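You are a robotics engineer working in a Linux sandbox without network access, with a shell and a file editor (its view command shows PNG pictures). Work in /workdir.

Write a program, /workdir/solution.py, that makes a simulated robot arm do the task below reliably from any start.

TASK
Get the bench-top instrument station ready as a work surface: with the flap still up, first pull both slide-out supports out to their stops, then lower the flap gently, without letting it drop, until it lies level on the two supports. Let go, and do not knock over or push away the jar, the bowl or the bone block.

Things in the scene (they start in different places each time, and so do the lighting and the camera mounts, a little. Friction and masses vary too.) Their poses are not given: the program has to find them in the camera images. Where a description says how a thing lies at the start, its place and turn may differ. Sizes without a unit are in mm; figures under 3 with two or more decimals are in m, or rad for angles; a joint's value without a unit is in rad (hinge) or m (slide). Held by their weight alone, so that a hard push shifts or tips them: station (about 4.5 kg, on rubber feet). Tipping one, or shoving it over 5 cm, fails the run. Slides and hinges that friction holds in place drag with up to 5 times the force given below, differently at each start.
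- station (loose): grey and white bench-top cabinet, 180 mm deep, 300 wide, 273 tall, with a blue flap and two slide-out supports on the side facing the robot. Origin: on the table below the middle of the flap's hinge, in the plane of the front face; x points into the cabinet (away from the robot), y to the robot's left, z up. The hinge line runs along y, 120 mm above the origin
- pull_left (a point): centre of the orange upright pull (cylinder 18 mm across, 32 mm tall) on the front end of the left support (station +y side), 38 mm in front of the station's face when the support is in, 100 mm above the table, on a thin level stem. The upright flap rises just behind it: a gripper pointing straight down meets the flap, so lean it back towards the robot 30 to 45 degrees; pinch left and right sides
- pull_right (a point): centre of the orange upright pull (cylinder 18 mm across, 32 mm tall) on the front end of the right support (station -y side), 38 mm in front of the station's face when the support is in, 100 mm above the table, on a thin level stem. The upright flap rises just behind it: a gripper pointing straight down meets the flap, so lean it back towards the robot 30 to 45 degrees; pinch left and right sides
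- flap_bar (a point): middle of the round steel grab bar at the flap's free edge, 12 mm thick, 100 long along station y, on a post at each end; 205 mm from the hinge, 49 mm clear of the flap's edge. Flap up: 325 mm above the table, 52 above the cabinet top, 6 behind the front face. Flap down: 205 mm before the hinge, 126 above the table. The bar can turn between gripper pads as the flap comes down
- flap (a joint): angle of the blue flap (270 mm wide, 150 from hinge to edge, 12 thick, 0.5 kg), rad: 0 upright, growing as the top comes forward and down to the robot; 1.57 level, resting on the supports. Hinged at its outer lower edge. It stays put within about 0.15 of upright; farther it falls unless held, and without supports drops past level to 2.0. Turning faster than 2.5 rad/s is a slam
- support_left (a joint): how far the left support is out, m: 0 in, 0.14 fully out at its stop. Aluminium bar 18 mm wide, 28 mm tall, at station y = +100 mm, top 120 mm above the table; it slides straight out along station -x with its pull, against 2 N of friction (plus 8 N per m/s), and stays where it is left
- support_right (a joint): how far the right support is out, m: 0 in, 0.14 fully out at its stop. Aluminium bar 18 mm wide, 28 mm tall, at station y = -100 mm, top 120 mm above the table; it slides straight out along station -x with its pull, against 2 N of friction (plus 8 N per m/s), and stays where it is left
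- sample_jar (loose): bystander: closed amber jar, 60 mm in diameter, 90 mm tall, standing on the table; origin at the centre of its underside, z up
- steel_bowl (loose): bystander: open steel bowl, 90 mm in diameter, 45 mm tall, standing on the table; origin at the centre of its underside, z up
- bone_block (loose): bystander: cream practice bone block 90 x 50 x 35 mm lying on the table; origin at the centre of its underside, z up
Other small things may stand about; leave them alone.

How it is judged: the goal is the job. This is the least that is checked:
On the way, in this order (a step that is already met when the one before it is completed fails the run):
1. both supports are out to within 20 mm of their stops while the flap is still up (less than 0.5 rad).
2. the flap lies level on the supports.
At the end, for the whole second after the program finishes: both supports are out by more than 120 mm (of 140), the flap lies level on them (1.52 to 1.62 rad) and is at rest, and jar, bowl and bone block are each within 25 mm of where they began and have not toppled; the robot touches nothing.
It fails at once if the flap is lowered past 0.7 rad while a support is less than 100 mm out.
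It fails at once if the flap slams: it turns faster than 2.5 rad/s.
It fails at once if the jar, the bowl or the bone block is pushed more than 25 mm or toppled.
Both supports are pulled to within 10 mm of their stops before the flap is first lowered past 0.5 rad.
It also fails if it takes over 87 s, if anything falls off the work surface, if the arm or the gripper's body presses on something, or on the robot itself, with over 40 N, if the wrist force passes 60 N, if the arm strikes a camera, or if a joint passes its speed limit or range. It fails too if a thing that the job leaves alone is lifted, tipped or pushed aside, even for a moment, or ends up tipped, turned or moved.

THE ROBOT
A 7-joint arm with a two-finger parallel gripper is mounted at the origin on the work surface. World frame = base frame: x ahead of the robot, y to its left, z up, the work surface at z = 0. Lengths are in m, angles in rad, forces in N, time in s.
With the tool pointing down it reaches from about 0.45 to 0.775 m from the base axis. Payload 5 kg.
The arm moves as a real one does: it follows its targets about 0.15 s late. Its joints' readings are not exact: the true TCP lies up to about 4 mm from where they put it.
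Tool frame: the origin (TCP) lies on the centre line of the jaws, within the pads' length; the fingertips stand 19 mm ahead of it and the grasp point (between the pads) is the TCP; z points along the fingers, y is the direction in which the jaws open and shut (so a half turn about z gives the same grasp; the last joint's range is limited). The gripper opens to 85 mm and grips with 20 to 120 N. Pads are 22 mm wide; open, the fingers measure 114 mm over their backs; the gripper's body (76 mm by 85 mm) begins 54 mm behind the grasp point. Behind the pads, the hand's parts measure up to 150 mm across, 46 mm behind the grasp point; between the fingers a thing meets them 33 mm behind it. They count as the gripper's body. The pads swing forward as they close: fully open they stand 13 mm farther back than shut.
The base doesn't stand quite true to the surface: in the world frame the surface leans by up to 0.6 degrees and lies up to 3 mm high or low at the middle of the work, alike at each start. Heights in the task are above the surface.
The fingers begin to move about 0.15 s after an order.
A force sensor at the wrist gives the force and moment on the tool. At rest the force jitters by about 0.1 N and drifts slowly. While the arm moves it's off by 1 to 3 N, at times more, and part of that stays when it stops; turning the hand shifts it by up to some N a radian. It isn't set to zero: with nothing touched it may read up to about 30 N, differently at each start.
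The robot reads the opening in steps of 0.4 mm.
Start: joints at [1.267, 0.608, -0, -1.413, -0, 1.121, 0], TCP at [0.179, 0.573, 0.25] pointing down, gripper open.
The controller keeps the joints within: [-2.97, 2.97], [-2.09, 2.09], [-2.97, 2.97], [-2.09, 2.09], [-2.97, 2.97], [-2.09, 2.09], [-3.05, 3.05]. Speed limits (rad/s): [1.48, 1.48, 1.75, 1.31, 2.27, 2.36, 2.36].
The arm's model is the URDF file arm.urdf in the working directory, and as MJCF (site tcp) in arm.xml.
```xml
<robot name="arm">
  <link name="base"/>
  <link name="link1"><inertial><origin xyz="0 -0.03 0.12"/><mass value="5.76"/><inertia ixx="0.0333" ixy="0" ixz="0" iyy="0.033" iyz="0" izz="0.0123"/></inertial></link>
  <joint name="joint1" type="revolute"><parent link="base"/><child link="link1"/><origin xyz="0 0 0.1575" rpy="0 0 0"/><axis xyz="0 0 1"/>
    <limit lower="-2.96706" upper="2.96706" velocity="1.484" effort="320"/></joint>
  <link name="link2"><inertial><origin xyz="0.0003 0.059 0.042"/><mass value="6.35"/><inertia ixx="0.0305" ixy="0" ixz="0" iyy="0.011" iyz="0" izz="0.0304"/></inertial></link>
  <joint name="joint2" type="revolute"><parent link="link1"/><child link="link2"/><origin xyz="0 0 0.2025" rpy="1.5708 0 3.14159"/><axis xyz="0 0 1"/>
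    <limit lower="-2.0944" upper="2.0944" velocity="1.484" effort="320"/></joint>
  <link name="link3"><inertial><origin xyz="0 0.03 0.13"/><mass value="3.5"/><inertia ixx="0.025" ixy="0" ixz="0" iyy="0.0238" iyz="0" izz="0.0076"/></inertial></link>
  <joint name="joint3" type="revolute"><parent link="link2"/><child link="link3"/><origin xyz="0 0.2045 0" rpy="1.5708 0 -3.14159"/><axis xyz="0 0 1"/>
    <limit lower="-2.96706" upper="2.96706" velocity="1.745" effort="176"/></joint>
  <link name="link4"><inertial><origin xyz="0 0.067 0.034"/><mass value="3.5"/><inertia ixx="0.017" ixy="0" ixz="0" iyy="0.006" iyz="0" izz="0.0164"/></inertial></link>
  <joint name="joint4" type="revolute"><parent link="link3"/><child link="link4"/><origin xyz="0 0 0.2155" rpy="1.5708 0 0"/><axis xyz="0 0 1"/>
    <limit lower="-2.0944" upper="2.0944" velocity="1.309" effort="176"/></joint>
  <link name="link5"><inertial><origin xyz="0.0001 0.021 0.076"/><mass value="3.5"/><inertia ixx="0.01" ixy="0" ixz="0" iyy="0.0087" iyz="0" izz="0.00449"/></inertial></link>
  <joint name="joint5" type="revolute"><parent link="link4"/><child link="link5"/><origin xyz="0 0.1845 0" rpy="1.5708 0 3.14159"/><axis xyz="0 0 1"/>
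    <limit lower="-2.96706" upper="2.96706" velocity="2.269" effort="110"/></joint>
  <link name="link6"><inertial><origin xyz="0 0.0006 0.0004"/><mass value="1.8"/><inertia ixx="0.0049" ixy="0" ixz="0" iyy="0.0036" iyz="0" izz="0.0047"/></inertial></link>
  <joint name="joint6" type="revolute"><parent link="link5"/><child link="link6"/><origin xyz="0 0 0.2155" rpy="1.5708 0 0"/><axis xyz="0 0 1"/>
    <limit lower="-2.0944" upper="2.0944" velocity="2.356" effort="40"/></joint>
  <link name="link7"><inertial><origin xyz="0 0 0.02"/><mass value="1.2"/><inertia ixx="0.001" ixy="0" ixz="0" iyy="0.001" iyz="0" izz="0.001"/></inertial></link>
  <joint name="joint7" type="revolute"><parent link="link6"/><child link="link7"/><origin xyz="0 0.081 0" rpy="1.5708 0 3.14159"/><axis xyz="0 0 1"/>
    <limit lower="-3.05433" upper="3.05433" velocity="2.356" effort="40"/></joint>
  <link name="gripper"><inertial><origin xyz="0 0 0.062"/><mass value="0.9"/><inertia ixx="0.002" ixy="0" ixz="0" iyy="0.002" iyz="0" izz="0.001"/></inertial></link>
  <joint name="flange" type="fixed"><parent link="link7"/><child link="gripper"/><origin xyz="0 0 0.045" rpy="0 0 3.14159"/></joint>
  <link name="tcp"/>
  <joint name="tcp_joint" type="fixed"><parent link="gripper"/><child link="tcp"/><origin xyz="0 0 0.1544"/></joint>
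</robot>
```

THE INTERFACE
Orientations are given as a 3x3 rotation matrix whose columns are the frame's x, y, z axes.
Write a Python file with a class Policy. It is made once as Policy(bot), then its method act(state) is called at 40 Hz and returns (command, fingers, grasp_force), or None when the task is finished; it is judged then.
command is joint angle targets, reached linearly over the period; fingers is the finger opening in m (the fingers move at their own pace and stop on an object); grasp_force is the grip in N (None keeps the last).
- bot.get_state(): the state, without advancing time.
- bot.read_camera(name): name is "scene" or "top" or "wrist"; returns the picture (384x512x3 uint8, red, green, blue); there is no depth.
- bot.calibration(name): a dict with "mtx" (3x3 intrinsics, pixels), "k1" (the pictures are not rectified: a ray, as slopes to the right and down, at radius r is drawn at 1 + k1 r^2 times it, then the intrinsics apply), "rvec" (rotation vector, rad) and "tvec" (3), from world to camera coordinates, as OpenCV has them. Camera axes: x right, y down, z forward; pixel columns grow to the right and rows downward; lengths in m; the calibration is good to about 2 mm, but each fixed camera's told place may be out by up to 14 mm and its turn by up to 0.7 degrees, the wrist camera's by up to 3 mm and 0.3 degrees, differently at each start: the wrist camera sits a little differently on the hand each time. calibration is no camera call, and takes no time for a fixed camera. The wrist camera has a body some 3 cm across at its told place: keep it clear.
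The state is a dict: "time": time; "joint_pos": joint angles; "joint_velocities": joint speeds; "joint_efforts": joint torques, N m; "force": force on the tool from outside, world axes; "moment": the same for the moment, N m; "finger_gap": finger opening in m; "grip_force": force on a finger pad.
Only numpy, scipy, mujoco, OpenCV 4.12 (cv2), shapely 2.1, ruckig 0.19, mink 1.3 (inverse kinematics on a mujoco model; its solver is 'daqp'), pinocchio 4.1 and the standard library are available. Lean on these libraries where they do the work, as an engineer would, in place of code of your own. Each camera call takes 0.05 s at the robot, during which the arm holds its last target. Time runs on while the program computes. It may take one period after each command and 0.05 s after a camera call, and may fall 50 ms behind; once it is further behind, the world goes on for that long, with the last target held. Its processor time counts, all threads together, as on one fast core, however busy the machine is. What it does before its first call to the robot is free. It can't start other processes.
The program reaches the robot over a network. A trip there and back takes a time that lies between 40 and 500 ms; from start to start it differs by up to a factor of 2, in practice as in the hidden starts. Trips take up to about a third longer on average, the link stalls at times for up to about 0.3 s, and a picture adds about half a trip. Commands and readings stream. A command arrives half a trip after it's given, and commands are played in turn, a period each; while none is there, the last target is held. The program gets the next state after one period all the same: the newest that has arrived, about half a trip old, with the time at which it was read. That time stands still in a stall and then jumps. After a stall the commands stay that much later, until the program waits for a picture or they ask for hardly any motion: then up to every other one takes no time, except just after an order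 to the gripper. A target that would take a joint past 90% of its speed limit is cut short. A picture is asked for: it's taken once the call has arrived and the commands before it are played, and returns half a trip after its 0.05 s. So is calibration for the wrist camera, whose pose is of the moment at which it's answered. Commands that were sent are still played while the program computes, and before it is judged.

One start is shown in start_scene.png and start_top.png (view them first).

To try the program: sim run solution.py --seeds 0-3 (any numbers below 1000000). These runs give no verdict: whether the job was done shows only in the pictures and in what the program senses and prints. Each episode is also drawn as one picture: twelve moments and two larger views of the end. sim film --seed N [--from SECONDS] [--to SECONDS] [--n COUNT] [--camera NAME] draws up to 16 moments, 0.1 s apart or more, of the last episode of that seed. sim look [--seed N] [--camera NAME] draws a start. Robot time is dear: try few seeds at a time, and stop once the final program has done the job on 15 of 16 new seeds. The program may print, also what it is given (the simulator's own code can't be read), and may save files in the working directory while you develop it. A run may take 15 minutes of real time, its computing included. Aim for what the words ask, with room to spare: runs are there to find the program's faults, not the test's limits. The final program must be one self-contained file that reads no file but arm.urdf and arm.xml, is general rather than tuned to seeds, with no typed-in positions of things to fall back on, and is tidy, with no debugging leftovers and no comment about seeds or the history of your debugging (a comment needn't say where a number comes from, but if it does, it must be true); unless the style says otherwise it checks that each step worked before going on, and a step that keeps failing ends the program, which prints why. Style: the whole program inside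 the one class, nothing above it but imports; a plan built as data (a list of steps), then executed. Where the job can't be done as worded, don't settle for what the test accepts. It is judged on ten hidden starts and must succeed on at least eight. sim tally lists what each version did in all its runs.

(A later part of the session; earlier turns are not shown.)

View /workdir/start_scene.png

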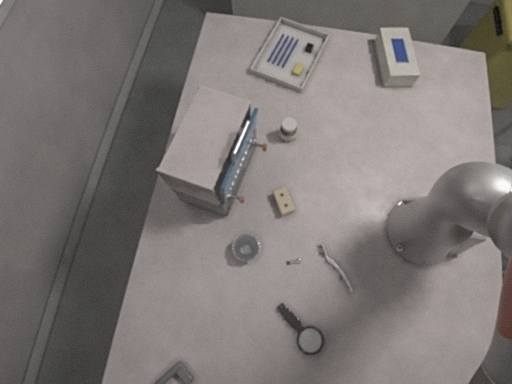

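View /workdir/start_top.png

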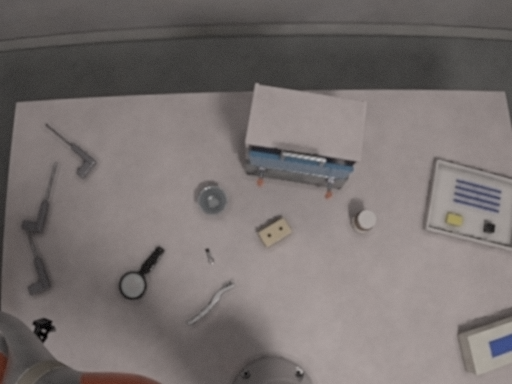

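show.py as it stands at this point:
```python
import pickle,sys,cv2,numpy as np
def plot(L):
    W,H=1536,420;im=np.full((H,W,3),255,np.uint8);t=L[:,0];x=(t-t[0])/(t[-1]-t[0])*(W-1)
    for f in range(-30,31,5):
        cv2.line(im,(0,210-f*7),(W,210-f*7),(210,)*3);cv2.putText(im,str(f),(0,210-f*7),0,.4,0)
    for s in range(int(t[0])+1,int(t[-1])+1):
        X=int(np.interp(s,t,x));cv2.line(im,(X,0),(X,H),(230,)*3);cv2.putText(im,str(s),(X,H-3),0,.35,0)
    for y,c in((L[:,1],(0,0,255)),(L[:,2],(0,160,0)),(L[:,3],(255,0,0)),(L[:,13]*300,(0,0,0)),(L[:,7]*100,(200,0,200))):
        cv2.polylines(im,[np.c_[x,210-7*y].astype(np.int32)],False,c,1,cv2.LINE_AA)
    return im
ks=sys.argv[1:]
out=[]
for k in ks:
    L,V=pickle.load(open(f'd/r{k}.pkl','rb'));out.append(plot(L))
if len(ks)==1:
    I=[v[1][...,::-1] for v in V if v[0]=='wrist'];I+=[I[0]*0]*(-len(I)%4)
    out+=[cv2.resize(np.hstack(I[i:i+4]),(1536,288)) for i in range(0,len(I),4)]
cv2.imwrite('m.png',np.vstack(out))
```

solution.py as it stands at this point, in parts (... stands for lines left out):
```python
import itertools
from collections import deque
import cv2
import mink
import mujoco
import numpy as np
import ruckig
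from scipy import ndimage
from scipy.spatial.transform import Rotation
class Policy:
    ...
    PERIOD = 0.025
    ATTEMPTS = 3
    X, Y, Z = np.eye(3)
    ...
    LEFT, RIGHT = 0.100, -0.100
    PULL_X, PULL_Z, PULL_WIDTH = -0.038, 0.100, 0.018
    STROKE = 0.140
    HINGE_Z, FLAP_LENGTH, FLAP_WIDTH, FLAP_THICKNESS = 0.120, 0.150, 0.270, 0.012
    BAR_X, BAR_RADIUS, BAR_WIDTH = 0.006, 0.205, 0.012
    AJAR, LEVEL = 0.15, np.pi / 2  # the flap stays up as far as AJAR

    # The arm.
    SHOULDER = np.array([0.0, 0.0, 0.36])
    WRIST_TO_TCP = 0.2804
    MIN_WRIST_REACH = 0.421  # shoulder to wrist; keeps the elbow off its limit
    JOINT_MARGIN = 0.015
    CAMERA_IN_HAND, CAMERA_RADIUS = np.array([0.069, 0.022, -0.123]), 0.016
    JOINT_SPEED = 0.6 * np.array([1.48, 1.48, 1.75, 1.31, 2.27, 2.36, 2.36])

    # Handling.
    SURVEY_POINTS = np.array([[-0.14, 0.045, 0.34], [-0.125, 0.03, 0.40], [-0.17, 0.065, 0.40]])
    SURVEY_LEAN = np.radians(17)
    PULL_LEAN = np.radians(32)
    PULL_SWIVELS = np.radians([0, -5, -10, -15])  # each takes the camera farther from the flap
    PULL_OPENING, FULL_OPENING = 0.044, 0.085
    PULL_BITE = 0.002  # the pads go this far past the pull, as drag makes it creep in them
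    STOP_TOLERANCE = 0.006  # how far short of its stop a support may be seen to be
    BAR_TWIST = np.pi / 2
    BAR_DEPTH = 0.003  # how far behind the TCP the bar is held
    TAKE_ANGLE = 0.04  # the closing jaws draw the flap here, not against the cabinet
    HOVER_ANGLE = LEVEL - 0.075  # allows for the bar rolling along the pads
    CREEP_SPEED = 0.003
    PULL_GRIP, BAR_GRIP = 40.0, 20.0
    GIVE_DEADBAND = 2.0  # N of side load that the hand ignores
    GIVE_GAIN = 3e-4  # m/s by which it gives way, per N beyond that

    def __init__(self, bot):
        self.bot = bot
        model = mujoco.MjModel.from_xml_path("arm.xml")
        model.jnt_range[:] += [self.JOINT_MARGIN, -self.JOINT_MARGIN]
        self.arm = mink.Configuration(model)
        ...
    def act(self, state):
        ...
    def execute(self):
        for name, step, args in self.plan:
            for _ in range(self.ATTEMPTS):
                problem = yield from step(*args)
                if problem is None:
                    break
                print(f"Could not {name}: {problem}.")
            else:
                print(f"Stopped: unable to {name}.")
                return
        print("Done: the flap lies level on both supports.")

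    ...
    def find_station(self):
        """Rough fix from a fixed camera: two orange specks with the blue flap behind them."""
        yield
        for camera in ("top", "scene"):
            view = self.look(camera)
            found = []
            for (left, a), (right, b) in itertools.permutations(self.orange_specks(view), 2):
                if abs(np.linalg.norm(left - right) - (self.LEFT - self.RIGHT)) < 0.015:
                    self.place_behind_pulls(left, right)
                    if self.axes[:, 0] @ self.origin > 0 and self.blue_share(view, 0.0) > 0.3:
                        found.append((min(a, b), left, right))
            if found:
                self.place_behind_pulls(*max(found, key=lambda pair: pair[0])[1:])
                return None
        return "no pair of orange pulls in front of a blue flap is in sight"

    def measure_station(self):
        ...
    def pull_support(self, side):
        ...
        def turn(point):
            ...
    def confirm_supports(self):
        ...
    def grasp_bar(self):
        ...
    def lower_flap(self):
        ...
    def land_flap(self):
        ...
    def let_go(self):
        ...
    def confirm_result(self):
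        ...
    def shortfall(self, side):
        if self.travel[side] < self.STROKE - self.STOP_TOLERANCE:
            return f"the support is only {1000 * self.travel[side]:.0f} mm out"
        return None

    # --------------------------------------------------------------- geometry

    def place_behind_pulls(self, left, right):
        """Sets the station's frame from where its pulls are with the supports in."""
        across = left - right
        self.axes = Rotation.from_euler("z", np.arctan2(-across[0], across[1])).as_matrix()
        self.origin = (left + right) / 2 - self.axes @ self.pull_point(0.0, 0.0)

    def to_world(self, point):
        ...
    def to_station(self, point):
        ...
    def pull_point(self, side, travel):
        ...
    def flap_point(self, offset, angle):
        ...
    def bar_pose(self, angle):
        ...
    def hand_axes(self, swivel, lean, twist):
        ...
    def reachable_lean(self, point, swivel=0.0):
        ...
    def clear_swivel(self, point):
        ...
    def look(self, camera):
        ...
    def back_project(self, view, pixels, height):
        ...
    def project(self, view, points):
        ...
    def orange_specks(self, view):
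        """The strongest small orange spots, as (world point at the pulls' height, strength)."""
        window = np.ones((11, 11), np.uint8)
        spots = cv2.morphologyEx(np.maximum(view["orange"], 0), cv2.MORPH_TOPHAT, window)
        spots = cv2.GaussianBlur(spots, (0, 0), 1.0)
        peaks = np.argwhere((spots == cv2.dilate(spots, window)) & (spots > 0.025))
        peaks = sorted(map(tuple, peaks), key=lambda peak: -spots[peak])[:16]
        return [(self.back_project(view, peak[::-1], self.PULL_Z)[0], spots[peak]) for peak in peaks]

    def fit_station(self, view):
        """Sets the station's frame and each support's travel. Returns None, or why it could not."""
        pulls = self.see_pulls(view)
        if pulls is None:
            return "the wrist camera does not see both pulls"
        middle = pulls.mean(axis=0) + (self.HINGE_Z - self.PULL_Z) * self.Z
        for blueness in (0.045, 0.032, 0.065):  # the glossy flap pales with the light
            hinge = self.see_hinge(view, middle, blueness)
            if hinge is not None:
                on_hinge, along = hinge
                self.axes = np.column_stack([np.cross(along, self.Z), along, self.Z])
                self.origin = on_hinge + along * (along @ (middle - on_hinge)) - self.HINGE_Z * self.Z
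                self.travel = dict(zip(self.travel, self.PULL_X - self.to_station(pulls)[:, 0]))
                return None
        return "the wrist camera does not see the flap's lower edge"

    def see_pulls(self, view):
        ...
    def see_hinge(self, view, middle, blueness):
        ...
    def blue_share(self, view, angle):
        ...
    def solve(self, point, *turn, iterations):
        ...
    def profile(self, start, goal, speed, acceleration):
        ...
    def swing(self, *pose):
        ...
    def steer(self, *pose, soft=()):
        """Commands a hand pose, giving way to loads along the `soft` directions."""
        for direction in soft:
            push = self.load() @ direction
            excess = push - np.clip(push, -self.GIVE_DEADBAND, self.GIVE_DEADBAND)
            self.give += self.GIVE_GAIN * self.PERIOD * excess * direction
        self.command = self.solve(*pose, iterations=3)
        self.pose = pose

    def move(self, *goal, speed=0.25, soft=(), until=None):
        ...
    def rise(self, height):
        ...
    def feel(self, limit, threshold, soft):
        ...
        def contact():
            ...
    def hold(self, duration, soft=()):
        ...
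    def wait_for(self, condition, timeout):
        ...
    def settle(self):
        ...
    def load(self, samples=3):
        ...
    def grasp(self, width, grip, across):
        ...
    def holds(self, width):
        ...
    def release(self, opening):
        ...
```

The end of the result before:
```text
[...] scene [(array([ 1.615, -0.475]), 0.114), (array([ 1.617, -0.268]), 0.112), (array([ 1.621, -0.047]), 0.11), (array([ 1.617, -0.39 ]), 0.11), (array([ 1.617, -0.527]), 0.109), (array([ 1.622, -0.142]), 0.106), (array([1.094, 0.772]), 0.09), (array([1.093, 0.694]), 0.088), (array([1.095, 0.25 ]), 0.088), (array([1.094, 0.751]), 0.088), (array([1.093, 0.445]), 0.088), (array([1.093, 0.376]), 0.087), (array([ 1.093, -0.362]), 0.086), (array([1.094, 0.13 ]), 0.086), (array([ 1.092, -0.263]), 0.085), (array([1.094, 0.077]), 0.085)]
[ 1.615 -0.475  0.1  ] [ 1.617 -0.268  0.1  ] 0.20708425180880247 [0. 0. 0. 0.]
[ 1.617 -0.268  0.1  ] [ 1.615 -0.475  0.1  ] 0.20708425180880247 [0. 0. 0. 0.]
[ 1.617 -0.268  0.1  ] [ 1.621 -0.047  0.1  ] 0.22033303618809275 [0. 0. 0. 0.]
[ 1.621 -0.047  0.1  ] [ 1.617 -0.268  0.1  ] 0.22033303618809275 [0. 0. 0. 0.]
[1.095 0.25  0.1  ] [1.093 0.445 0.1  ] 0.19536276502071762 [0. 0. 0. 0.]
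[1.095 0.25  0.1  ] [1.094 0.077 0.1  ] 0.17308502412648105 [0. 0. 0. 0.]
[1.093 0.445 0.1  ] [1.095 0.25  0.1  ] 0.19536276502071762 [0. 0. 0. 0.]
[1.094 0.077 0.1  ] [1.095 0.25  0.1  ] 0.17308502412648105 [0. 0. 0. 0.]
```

```bash
cd /workdir; cat > edit.py <<'E'
s=open('solution.py').read()
def rep(a,b):
    global s
    assert s.count(a)==1,a;s=s.replace(a,b)
rep('''"""The strongest small orange spots, as (world point at the pulls' height, strength)."""''','''"""Small orange spots within reach, as (world point at the pulls' height, strength)."""''')
i=s.index("        peaks = sorted(");j=s.index("    def fit_station")
s=s[:i]+'''        specks = [(self.back_project(view, (column, row), self.PULL_Z)[0], spots[row, column])
                  for row, column in peaks]
        return [speck for speck in specks if self.NEAREST < np.hypot(*speck[0][:2]) < self.FARTHEST]

'''+s[j:]
rep("    WRIST_TO_TCP = 0.2804\n","    WRIST_TO_TCP = 0.2804\n    NEAREST, FARTHEST = 0.40, 0.90  # from the base axis, bounds on where it could take a pull\n")
rep("""                    self.place_behind_pulls(left, right)
                    if self.axes[:, 0] @ self.origin > 0 and self.blue_share(view, 0.0) > 0.3:
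                        found.append((min(a, b), left, right))
""","""                    for travel in (0.0, 0.015, 0.03):  # the supports may start a little out
                        self.place_behind_pulls(left, right, travel)
                        blue = self.blue_share(view, 0.0)
                        if self.axes[:, 0] @ self.origin > 0 and blue > 0.3:
                            found.append((blue * min(a, b), left, right, travel))
""")
rep("key=lambda pair: pair[0]","key=lambda match: match[0]")
rep("def place_behind_pulls(self, left, right)","def place_behind_pulls(self, left, right, travel)")
rep("with the supports in.","with the supports `travel` out.")
rep("self.pull_point(0.0, 0.0)\n","self.pull_point(0.0, travel)\n        self.travel = dict.fromkeys(self.travel, travel)\n")
open('solution.py','w').write(s)
E
python edit.py; python - <<'E'
import pickle,numpy as np,time
from solution import Policy
class B:
    def read_camera(s,n):return v[1]
    def calibration(s,n):return v[2]
for k in range(1,10):
    L,V=pickle.load(open(f'd/r{k}.pkl','rb'))
    for v in V[:2 if k==8 else 1]:
        P=Policy(B());t=time.time();list(P.find_station());print(k,v[0],P.origin.round(3),P.travel[.1],V[-1][4].round(3),round(time.time()-t,3))
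E
cat solution.py dbg_tail.py > dev.py; sim run dev.py --seeds 14,18,21; python show.py 9 10 11 12
```

View /workdir/m.png

```text
1 top [0.638 0.18  0.   ] 0.0 [0.653 0.165 0.005] 0.017
2 top [ 0.62  -0.097  0.   ] 0.015 [ 0.597 -0.097  0.004] 0.009
3 top [0.624 0.077 0.   ] 0.015 [0.622 0.073 0.004] 0.009
4 top [ 0.624 -0.094  0.   ] 0.015 [ 0.618 -0.087  0.007] 0.009
5 top [0.668 0.004 0.   ] 0.0 [0.689 0.002 0.004] 0.01
6 top [ 0.624 -0.038  0.   ] 0.015 [ 0.628 -0.039  0.007] 0.008
7 top [ 0.62  -0.097  0.   ] 0.015 [ 0.6   -0.096  0.004] 0.007
8 top [ 0.618 -0.057  0.   ] 0.015 [ 1.142 -0.187 -0.   ] 0.008
8 scene [ 0.618 -0.056 -0.   ] 0.015 [ 1.142 -0.187 -0.   ] 0.008
9 top [0.639 0.119 0.   ] 0.015 [0.644 0.115 0.007] 0.008
seed 14: ran (55.48 s)
  peaks (forces smoothed over 0.04 s; joint_speed as a share of its limit): {'wrist_N': 17.72, 'joint_speed': 0.6}
  printed:
    log 10
    meas 3.3167 [ 0.6231 -0.0776  0.0081] 12.02 [0.0265 0.0068]
      feel True [ 8.5 -1.8 -2.4] [16.  -3.4 -6.4] [-0.1783  0.1     0.1   ] [ 0.      0.0032 -0.0011] [0. 0.]
    meas 19.525 [ 0.6232 -0.0775  0.0067] 12.1 [0.1373 0.007 ]
      feel True [ 3.   1.6 -4.1] [14.7  2.9 -9.3] [-0.1757 -0.1     0.1   ] [ 0.      0.0019 -0.0017] [0.   0.43]
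    meas 34.3083 [ 0.6226 -0.078   0.006 ] 11.86 [0.1375 0.1381]
      feel True [ 7.8 -1.9 -0. ] [-4.6 -0.7 13.9] [-0.2043  0.      0.1278] [ 0.003  -0.0005 -0.0005] [0. 0.]
    end 0.92 [-0.1751  0.1017  0.0981 -0.1739 -0.0983  0.0981]
    Done: the flap lies level on both supports.
seed 18: ran (53.78 s)
  peaks (forces smoothed over 0.04 s; joint_speed as a share of its limit): {'wrist_N': 16.41, 'joint_speed': 0.59}
  printed:
    log 11
    meas 1.8333 [0.6122 0.0374 0.007 ] -14.62 [0.0171 0.0151]
      feel True [ 4.3 -5.2 -3.7] [12.2 -3.4 -7.2] [-0.1756  0.1     0.1   ] [ 0.      0.0012 -0.0013] [0.   0.33]
    meas 16.8833 [0.6132 0.0373 0.0035] -14.06 [0.1398 0.0167]
      feel True [ 6.2 -4.1 -2.5] [ 8.7 -1.4 -3.3] [-0.1774 -0.1     0.1   ] [ 0.      0.0006 -0.0011] [ 0.   -0.04]
    meas 32.9583 [0.6124 0.0384 0.0057] -13.95 [0.1384 0.1373]
      feel True [ 8.2  2.4 -1.4] [-3.2  1.2  9.7] [-0.2042  0.      0.1285] [ 0.0038  0.0004 -0.0012] [ 0.   -0.02]
    end 0.92 [-0.1736  0.1016  0.0996 -0.1726 -0.0984  0.0996]
    Done: the flap lies level on both supports.
seed 21: ran (55.54 s)
  peaks (forces smoothed over 0.04 s; joint_speed as a share of its limit): {'wrist_N': 16.03, 'joint_speed': 0.59}
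  printed:
    log 12
    meas 2.2083 [ 0.6683 -0.0309  0.0092] -20.8 [0.0258 0.0082]
      feel True [ 8.7  1.1 -3.7] [15.4 -2.1 -3. ] [-0.1753  0.1     0.1   ] [ 0.      0.0029 -0.0018] [0.   0.56]
    meas 16.4167 [ 0.6685 -0.0314  0.0063] -20.57 [0.1389 0.009 ]
      feel True [ 9.6 -3.6 -3.5] [10.5  0.2 -2.8] [-0.1789 -0.1     0.1   ] [ 0.      0.0019 -0.002 ] [0.   0.15]
    meas 32.175 [ 0.6681 -0.0311  0.0071] -20.72 [0.1387 0.1381]
      feel True [1.4 2.9 1. ] [-4.1  1.1  9.2] [-0.2045  0.      0.1208] [-0.0002  0.0009  0.0002] [0. 0.]
    end 0.88 [-0.1775  0.1     0.0981 -0.1766 -0.1     0.0981]
    Done: the flap lies level on both supports.
seed 14 drawn, picture: /workdir/pics/film_14_14.png
seed 18 drawn, picture: /workdir/pics/film_14_18.png
seed 21 drawn, picture: /workdir/pics/film_14_21.png
3 run
```

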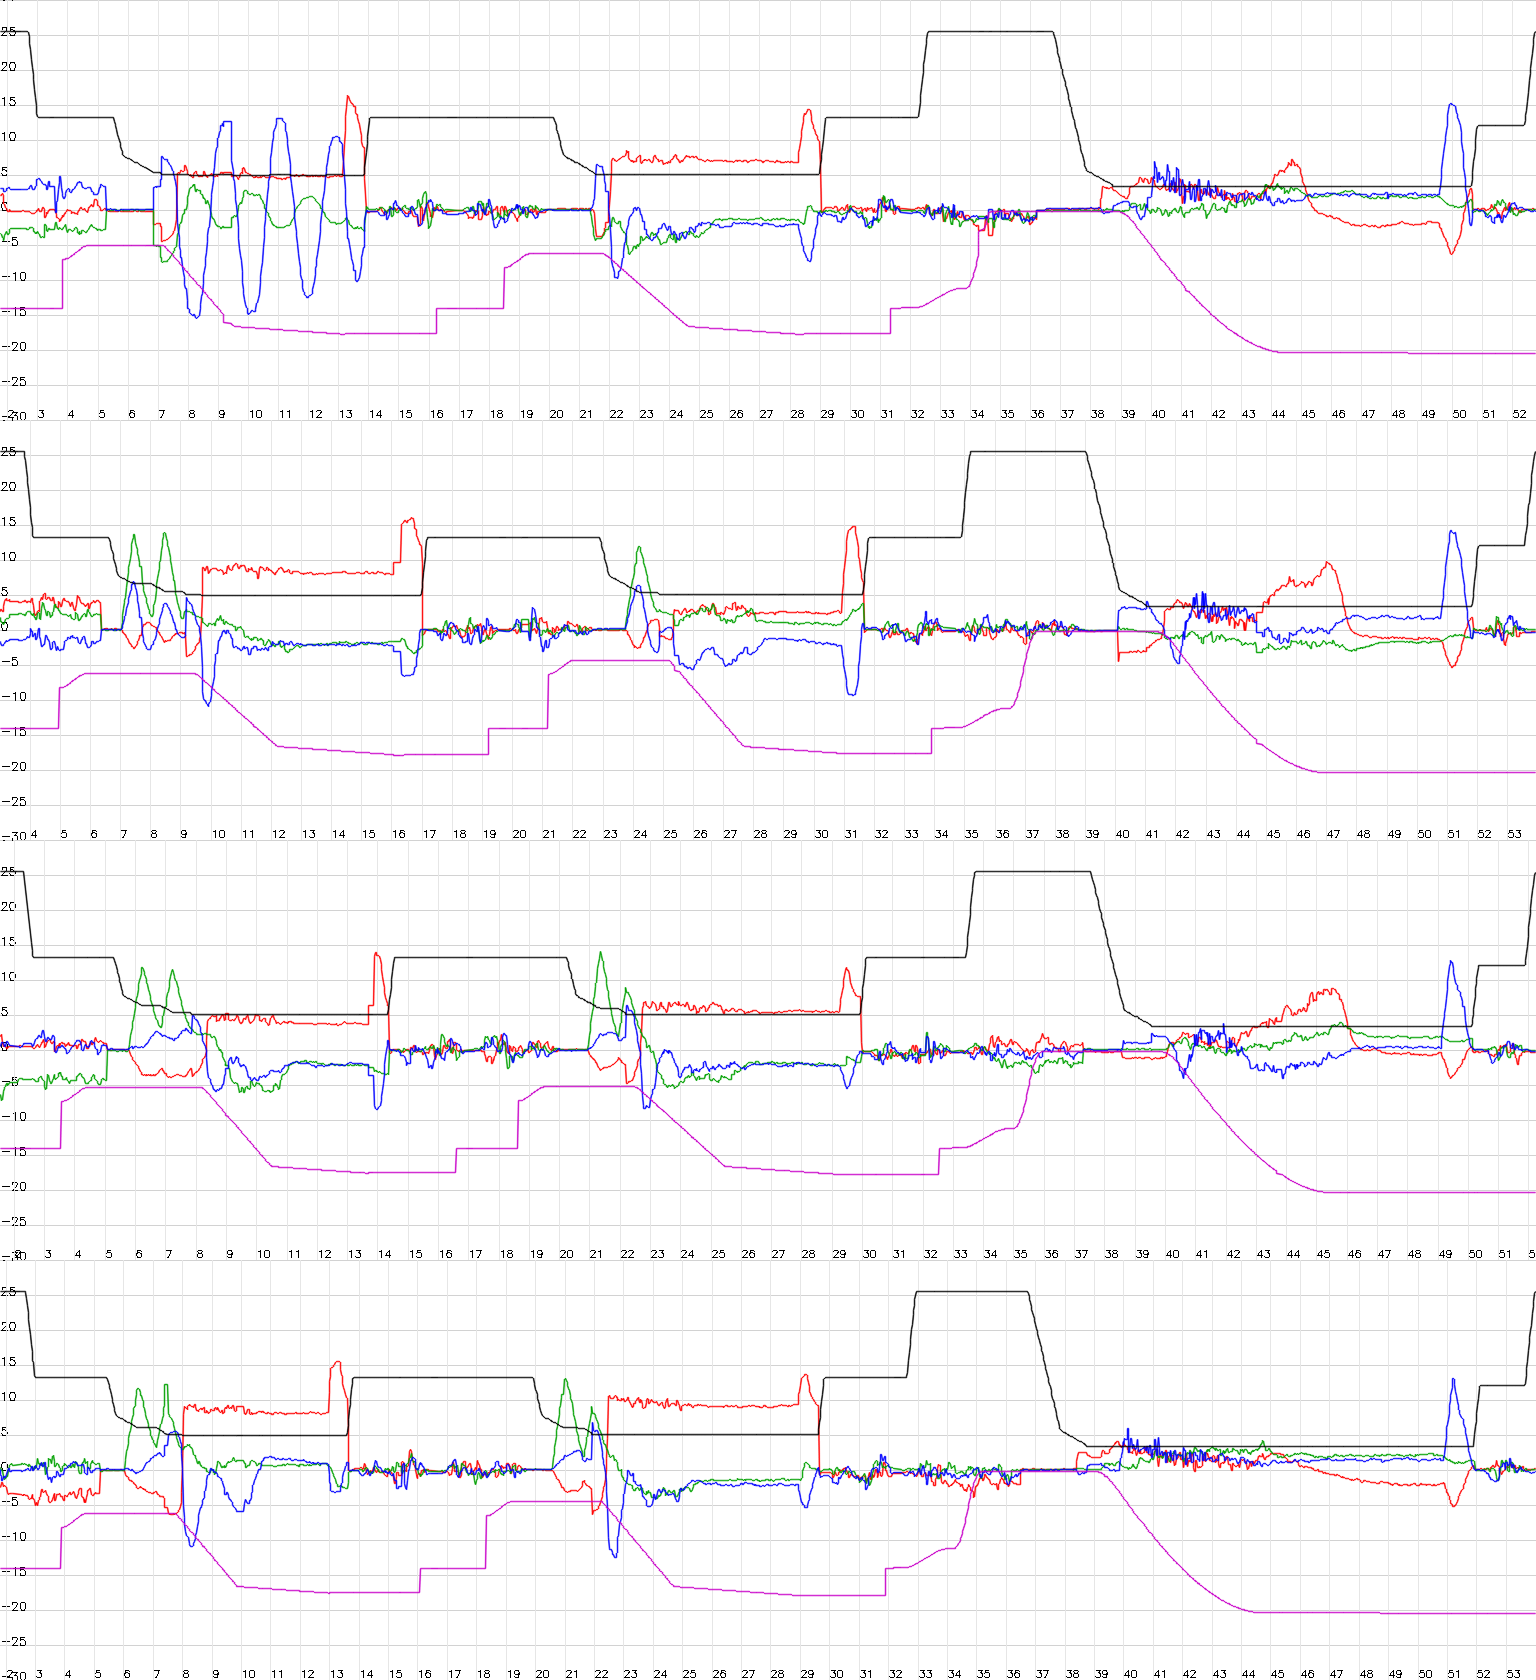

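```bash
cd /workdir; cat > edit.py <<'E'
s=open('solution.py').read()
def rep(a,b):
    global s
    assert s.count(a)==1,a;s=s.replace(a,b)
rep("GIVE_GAIN = 3e-4  # m/s by which it gives way, per N beyond that","GIVE_GAIN = np.array([3e-4, 3e-4, 1.3e-4])  # m/s per N beyond that; low where contact is stiff")
rep("self.give += self.GIVE_GAIN * self.PERIOD","self.give += (self.GIVE_GAIN @ direction ** 2) * self.PERIOD")
rep('''        print("Done: the flap lies level on both supports.")''','''        left, right = (1000 * travel for travel in self.travel.values())
        print(f"Done: the flap lies on the supports, which are {left:.0f} and {right:.0f} mm out.")''')
open('solution.py','w').write(s)
E
python edit.py; cat solution.py dbg_tail.py > dev.py; sim run dev.py --seeds 15; (cat dev.py; echo "    PULL_SWIVELS=np.radians([-15])") > dev2.py; sim run dev2.py --seeds 2; python show.py 13 14
```

View /workdir/m.png

```text
seed 15: ran (54.5 s)
  peaks (forces smoothed over 0.04 s; joint_speed as a share of its limit): {'wrist_N': 16.88, 'joint_speed': 0.56}
  printed:
    log 13
    meas 2.0667 [0.6448 0.1162 0.0085] -13.91 [0.0145 0.0263]
      feel True [ 5.4  1.1 -6.9] [15.  -2.2 -7.2] [-0.1763  0.1     0.1   ] [ 0.     -0.0008 -0.0018] [0.   0.56]
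    meas 16.4 [0.6447 0.1152 0.0073] -13.93 [0.1397 0.0269]
      feel True [ 7.1 -3.8 -3.9] [13.5  0.3 -7.2] [-0.1775 -0.1     0.1   ] [ 0.     -0.0021 -0.0011] [0.   0.09]
    meas 31.6333 [0.6447 0.116  0.0069] -13.82 [0.1394 0.1393]
      feel True [3.9 3.7 1.7] [-6.4  0.6 15.4] [-0.2044  0.      0.1236] [0.0007 0.001  0.    ] [0. 0.]
    end 0.96 [-0.1724  0.0975  0.0994 -0.1718 -0.1025  0.0994]
    Done: the flap lies on the supports, which are 139 and 139 mm out.
seed 15 drawn, picture: /workdir/pics/film_15_15.png
1 run
seed 2: ran (57.94 s)
  peaks (forces smoothed over 0.04 s; joint_speed as a share of its limit): {'wrist_N': 15.87, 'joint_speed': 0.6}
  printed:
    log 14
    meas 2.275 [ 0.601  -0.0961  0.0056] -21.2 [0.0118 0.006 ]
      feel True [ 7.9 -3.3 -4.2] [11.9 -3.1 -4.4] [-0.1778  0.1     0.1   ] [ 0.      0.0022 -0.0007] [-0.26  0.25]
    meas 17.5417 [ 0.6004 -0.0964  0.0039] -21.25 [0.1415 0.0054]
      feel True [ 9.3 -2.6 -2.6] [14.4  3.  -5.7] [-0.1813 -0.1     0.1   ] [ 0.      0.0018 -0.0008] [-0.26 -0.04]
    meas 35.5167 [ 0.5995 -0.0956  0.0042] -21.31 [0.1408 0.1398]
      feel True [6.5 2.6 0.7] [-5.3  1.4 14.6] [-0.2043  0.      0.1248] [0.0014 0.0004 0.0001] [ 0.   -0.07]
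    end 0.9 [-0.1769  0.1024  0.099  -0.1757 -0.0976  0.099 ]
    Done: the flap lies on the supports, which are 141 and 140 mm out.
seed 2 drawn, picture: /workdir/pics/film_16_2.png
1 run
```

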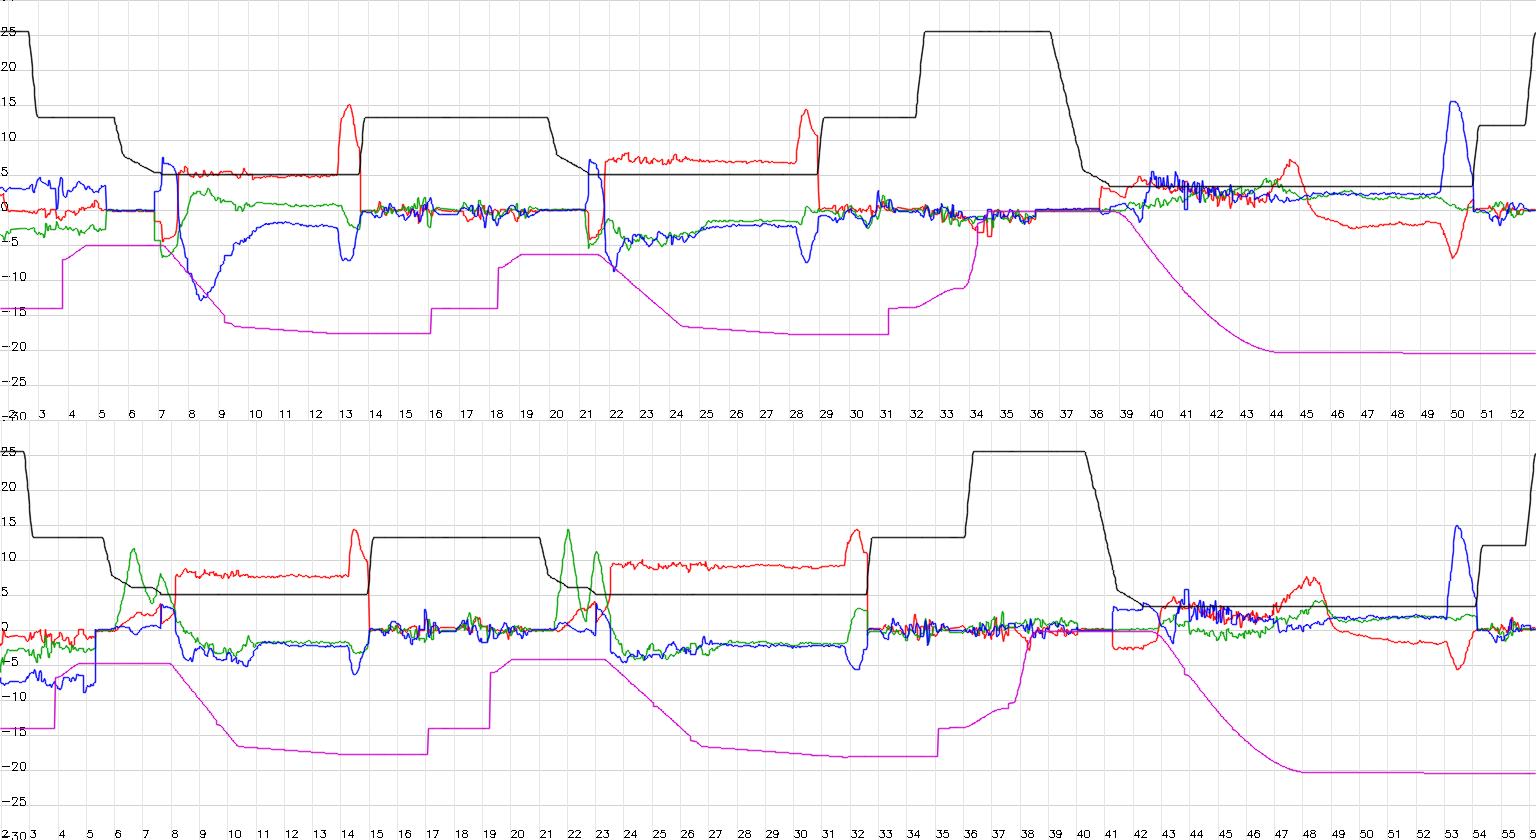

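```bash
cd /workdir; md5sum solution.py; sim run solution.py --seeds 100-103; sim run solution.py --seeds 104-107
```

```text
859b0f01460a780850c8596c935f8f65  solution.py
seed 100: ran (54.26 s)
  peaks (forces smoothed over 0.04 s; joint_speed as a share of its limit): {'wrist_N': 18.36, 'joint_speed': 0.59}
  printed:
    Done: the flap lies on the supports, which are 140 and 139 mm out.
seed 101: ran (56.19 s)
  peaks (forces smoothed over 0.04 s; joint_speed as a share of its limit): {'wrist_N': 15.8, 'joint_speed': 0.6}
  printed:
    Done: the flap lies on the supports, which are 139 and 141 mm out.
seed 102: ran (57.44 s)
  peaks (forces smoothed over 0.04 s; joint_speed as a share of its limit): {'wrist_N': 17.6, 'joint_speed': 0.6}
  printed:
    Done: the flap lies on the supports, which are 139 and 139 mm out.
seed 103: ran (56.96 s)
  peaks (forces smoothed over 0.04 s; joint_speed as a share of its limit): {'wrist_N': 16.71, 'joint_speed': 0.6}
  printed:
    Done: the flap lies on the supports, which are 141 and 139 mm out.
seed 100 drawn, picture: /workdir/pics/film_20_100.png
seed 101 drawn, picture: /workdir/pics/film_20_101.png
seed 102 drawn, picture: /workdir/pics/film_20_102.png
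seed 103 drawn, picture: /workdir/pics/film_20_103.png
4 run
seed 104: ran (54.43 s)
  peaks (forces smoothed over 0.04 s; joint_speed as a share of its limit): {'wrist_N': 15.45, 'joint_speed': 0.59}
  printed:
    Done: the flap lies on the supports, which are 139 and 141 mm out.
seed 105: ran (56.79 s)
  peaks (forces smoothed over 0.04 s; joint_speed as a share of its limit): {'wrist_N': 17.34, 'joint_speed': 0.55}
  printed:
    Done: the flap lies on the supports, which are 139 and 138 mm out.
seed 106: ran (53.21 s)
  peaks (forces smoothed over 0.04 s; joint_speed as a share of its limit): {'wrist_N': 16.44, 'joint_speed': 0.66}
  printed:
    Done: the flap lies on the supports, which are 139 and 138 mm out.
seed 107: ran (57.82 s)
  peaks (forces smoothed over 0.04 s; joint_speed as a share of its limit): {'wrist_N': 17.64, 'joint_speed': 0.6}
  printed:
    Done: the flap lies on the supports, which are 139 and 140 mm out.
seed 104 drawn, picture: /workdir/pics/film_24_104.png
seed 105 drawn, picture: /workdir/pics/film_24_105.png
seed 106 drawn, picture: /workdir/pics/film_24_106.png
seed 107 drawn, picture: /workdir/pics/film_24_107.png
4 run
```

View /workdir/pics/film_20_100.png

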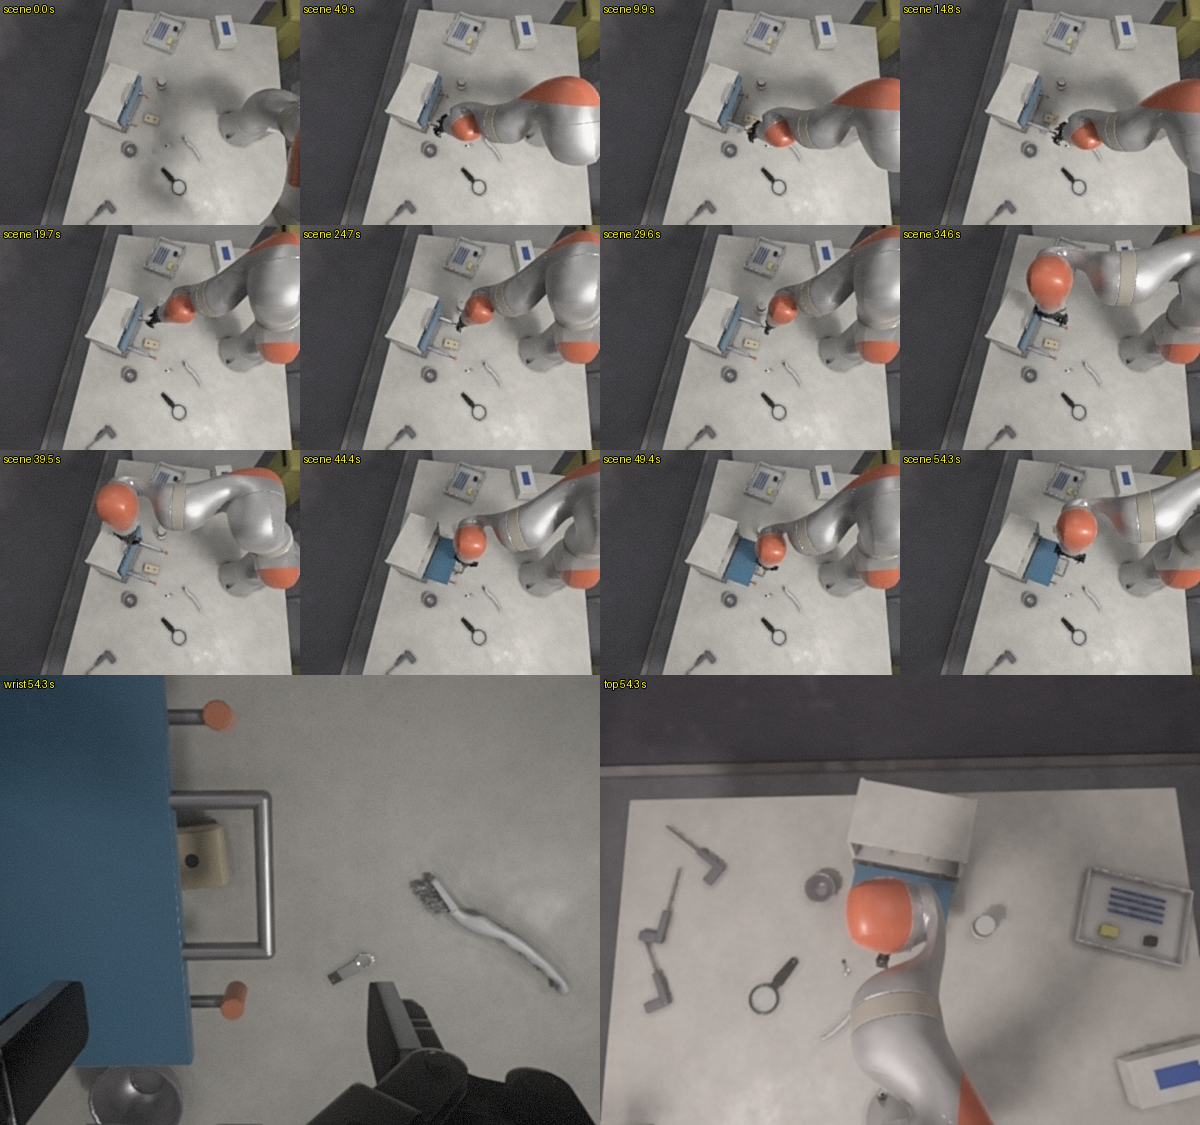

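```bash
cd /workdir; sim run solution.py --seeds 108-111 | grep -v drawn; sim run solution.py --seeds 112-115 | grep -v drawn; python - <<'E'
import cv2,glob,subprocess,numpy as np
T=[]
for s in range(100,116):
    f=cv2.imread(glob.glob(f'pics/film_*_{s}.png')[0])
    a=cv2.imread(subprocess.check_output(f'sim look --seed {s} --camera top',shell=True,text=True).split()[-1])
    b=cv2.resize(f[675:,600:],(512,384));c=np.s_[70:320,110:420]
    t=np.hstack([a[c],b[c],cv2.resize(f[675:,:360],(200,250))]);cv2.putText(t,str(s),(4,18),0,.6,(0,255,255),2);T.append(t)
for n in(0,1):cv2.imwrite(f'e{n}.png',np.vstack([np.hstack(T[8*n+i:8*n+i+2]) for i in(0,2,4,6)]))
E
sim tally
```

View /workdir/e0.png

View /workdir/e1.png

```text
seed 108: ran (54.26 s)
  peaks (forces smoothed over 0.04 s; joint_speed as a share of its limit): {'wrist_N': 16.13, 'joint_speed': 0.58}
  printed:
    Done: the flap lies on the supports, which are 139 and 138 mm out.
seed 109: ran (56.39 s)
  peaks (forces smoothed over 0.04 s; joint_speed as a share of its limit): {'wrist_N': 18.09, 'joint_speed': 0.65}
  printed:
    Done: the flap lies on the supports, which are 138 and 139 mm out.
seed 110: ran (55.78 s)
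  peaks (forces smoothed over 0.04 s; joint_speed as a share of its limit): {'wrist_N': 17.9, 'joint_speed': 0.62}
  printed:
    Done: the flap lies on the supports, which are 138 and 139 mm out.
seed 111: ran (56.42 s)
  peaks (forces smoothed over 0.04 s; joint_speed as a share of its limit): {'wrist_N': 17.71, 'joint_speed': 0.6}
  printed:
    Done: the flap lies on the supports, which are 138 and 139 mm out.
4 run
seed 112: ran (58.3 s)
  peaks (forces smoothed over 0.04 s; joint_speed as a share of its limit): {'wrist_N': 17.67, 'joint_speed': 0.59}
  printed:
    Done: the flap lies on the supports, which are 140 and 139 mm out.
seed 113: ran (61.54 s)
  peaks (forces smoothed over 0.04 s; joint_speed as a share of its limit): {'wrist_N': 16.82, 'joint_speed': 0.6}
  printed:
    Done: the flap lies on the supports, which are 140 and 140 mm out.
seed 114: ran (57.62 s)
  peaks (forces smoothed over 0.04 s; joint_speed as a share of its limit): {'wrist_N': 16.89, 'joint_speed': 0.61}
  printed:
    Done: the flap lies on the supports, which are 140 and 139 mm out.
seed 115: ran (59.73 s)
  peaks (forces smoothed over 0.04 s; joint_speed as a share of its limit): {'wrist_N': 15.98, 'joint_speed': 0.6}
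  printed:
    Done: the flap lies on the supports, which are 139 and 138 mm out.
4 run
version 1, probe.py: 1 runs, on seeds 1; peak wrist force 0 N, highest fall 0 mm, largest shift of a thing to be left alone 0 mm
version 2, dev.py: 1 runs, on seeds 1; peak wrist force 32 N, highest fall 0 mm, largest shift of a thing to be left alone 0 mm
version 3, dev.py: 2 runs, on seeds 1-2; peak wrist force 25 N, highest fall 0 mm, largest shift of a thing to be left alone 0 mm
version 4, dev.py: 4 runs, on seeds 3-6; peak wrist force 22 N, highest fall 0 mm, largest shift of a thing to be left alone 0 mm
version 5, dev.py: 3 runs, on seeds 2,14-15; peak wrist force 17 N, highest fall 0 mm, largest shift of a thing to be left alone 0 mm
version 6, dev.py: 3 runs, on seeds 14,18,21; peak wrist force 18 N, highest fall 0 mm, largest shift of a thing to be left alone 0 mm
version 7, dev.py: 1 runs, on seeds 15; peak wrist force 17 N, highest fall 0 mm, largest shift of a thing to be left alone 0 mm
version 8, dev2.py: 1 runs, on seeds 2; peak wrist force 16 N, highest fall 0 mm, largest shift of a thing to be left alone 0 mm
version 9, solution.py as it stands: 16 runs, on seeds 100-115; peak wrist force 18 N, highest fall 0 mm, largest shift of a thing to be left alone 0 mm
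```

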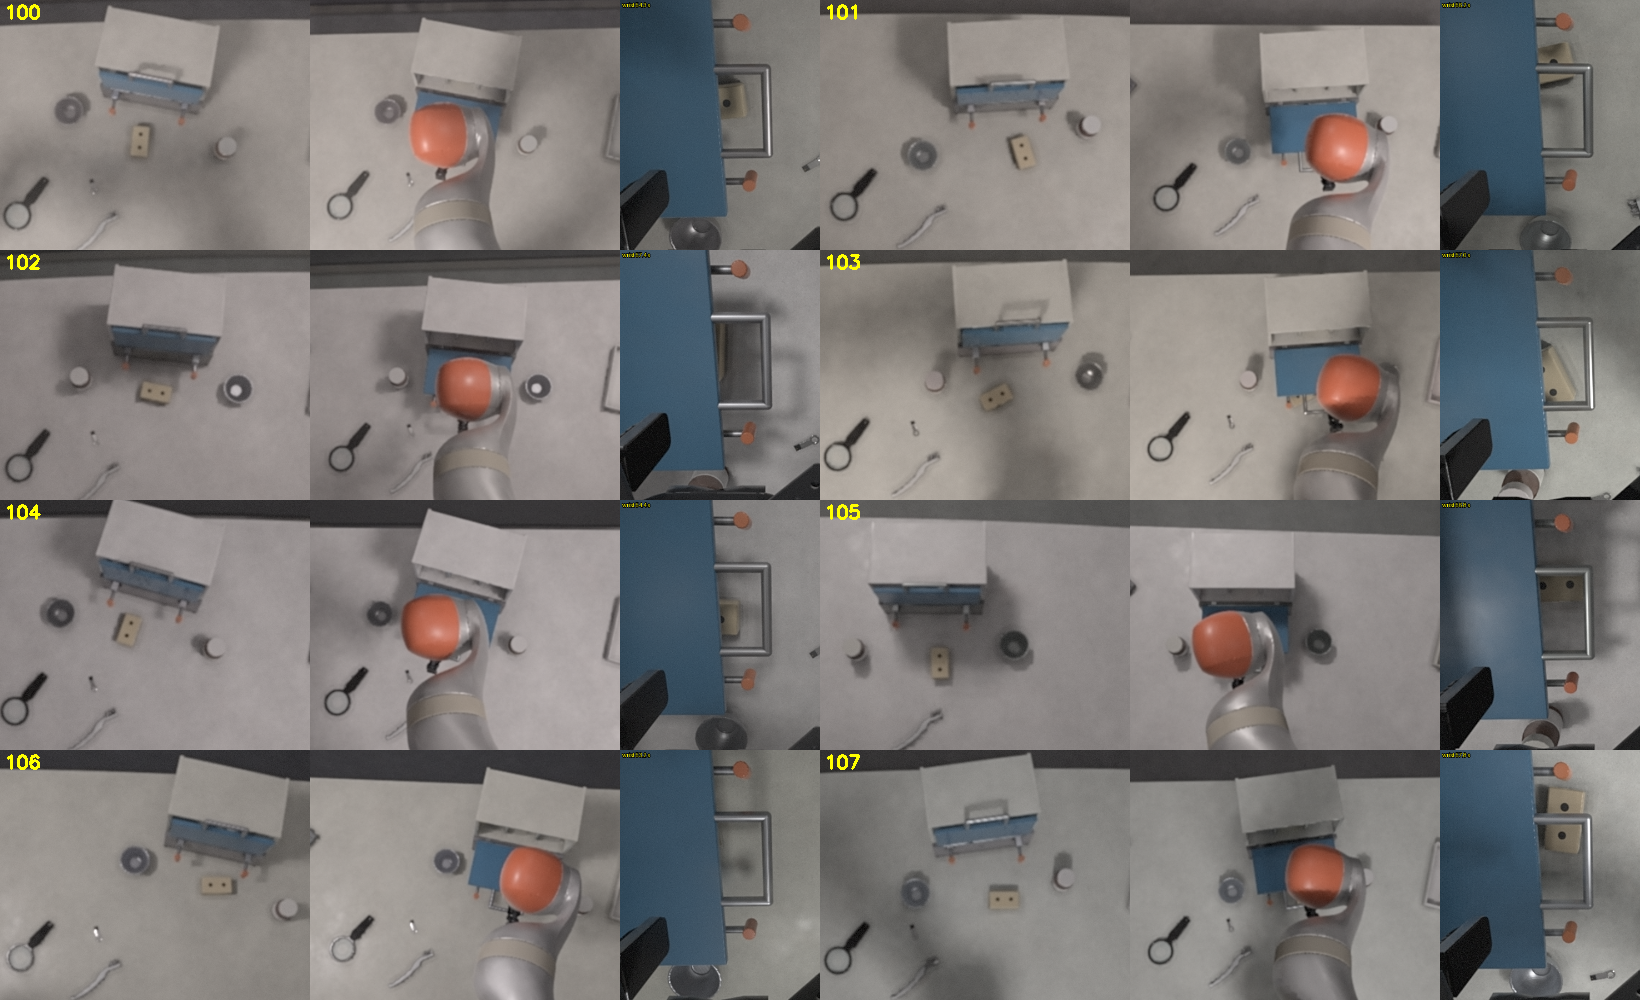

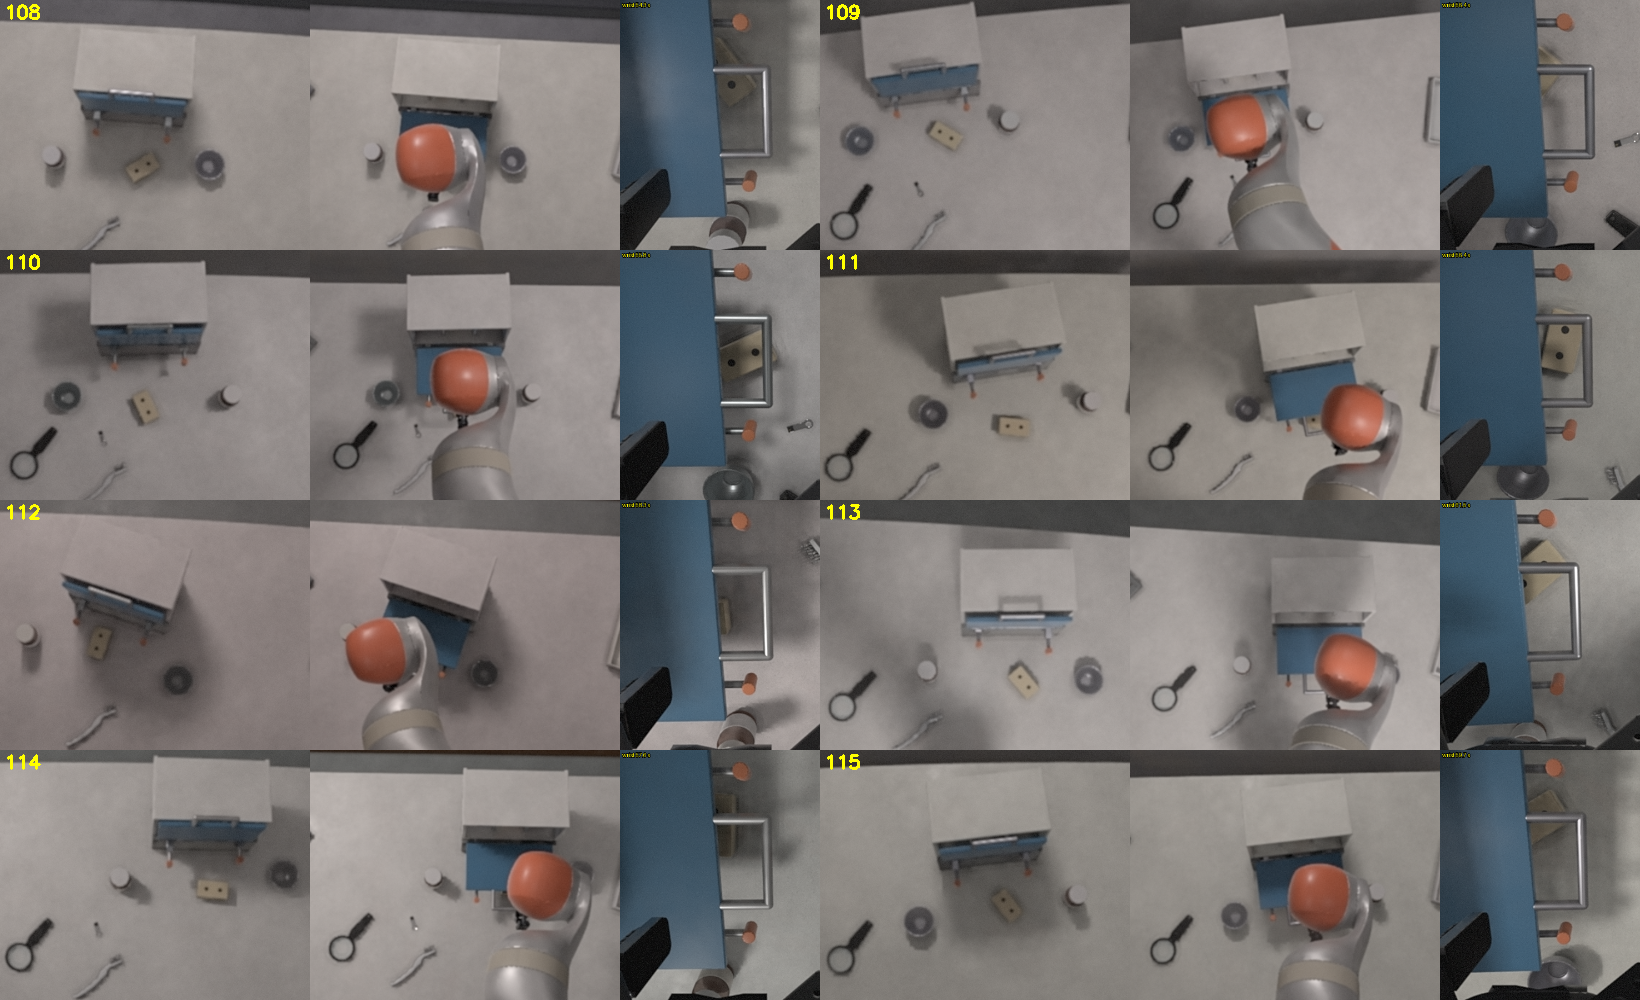

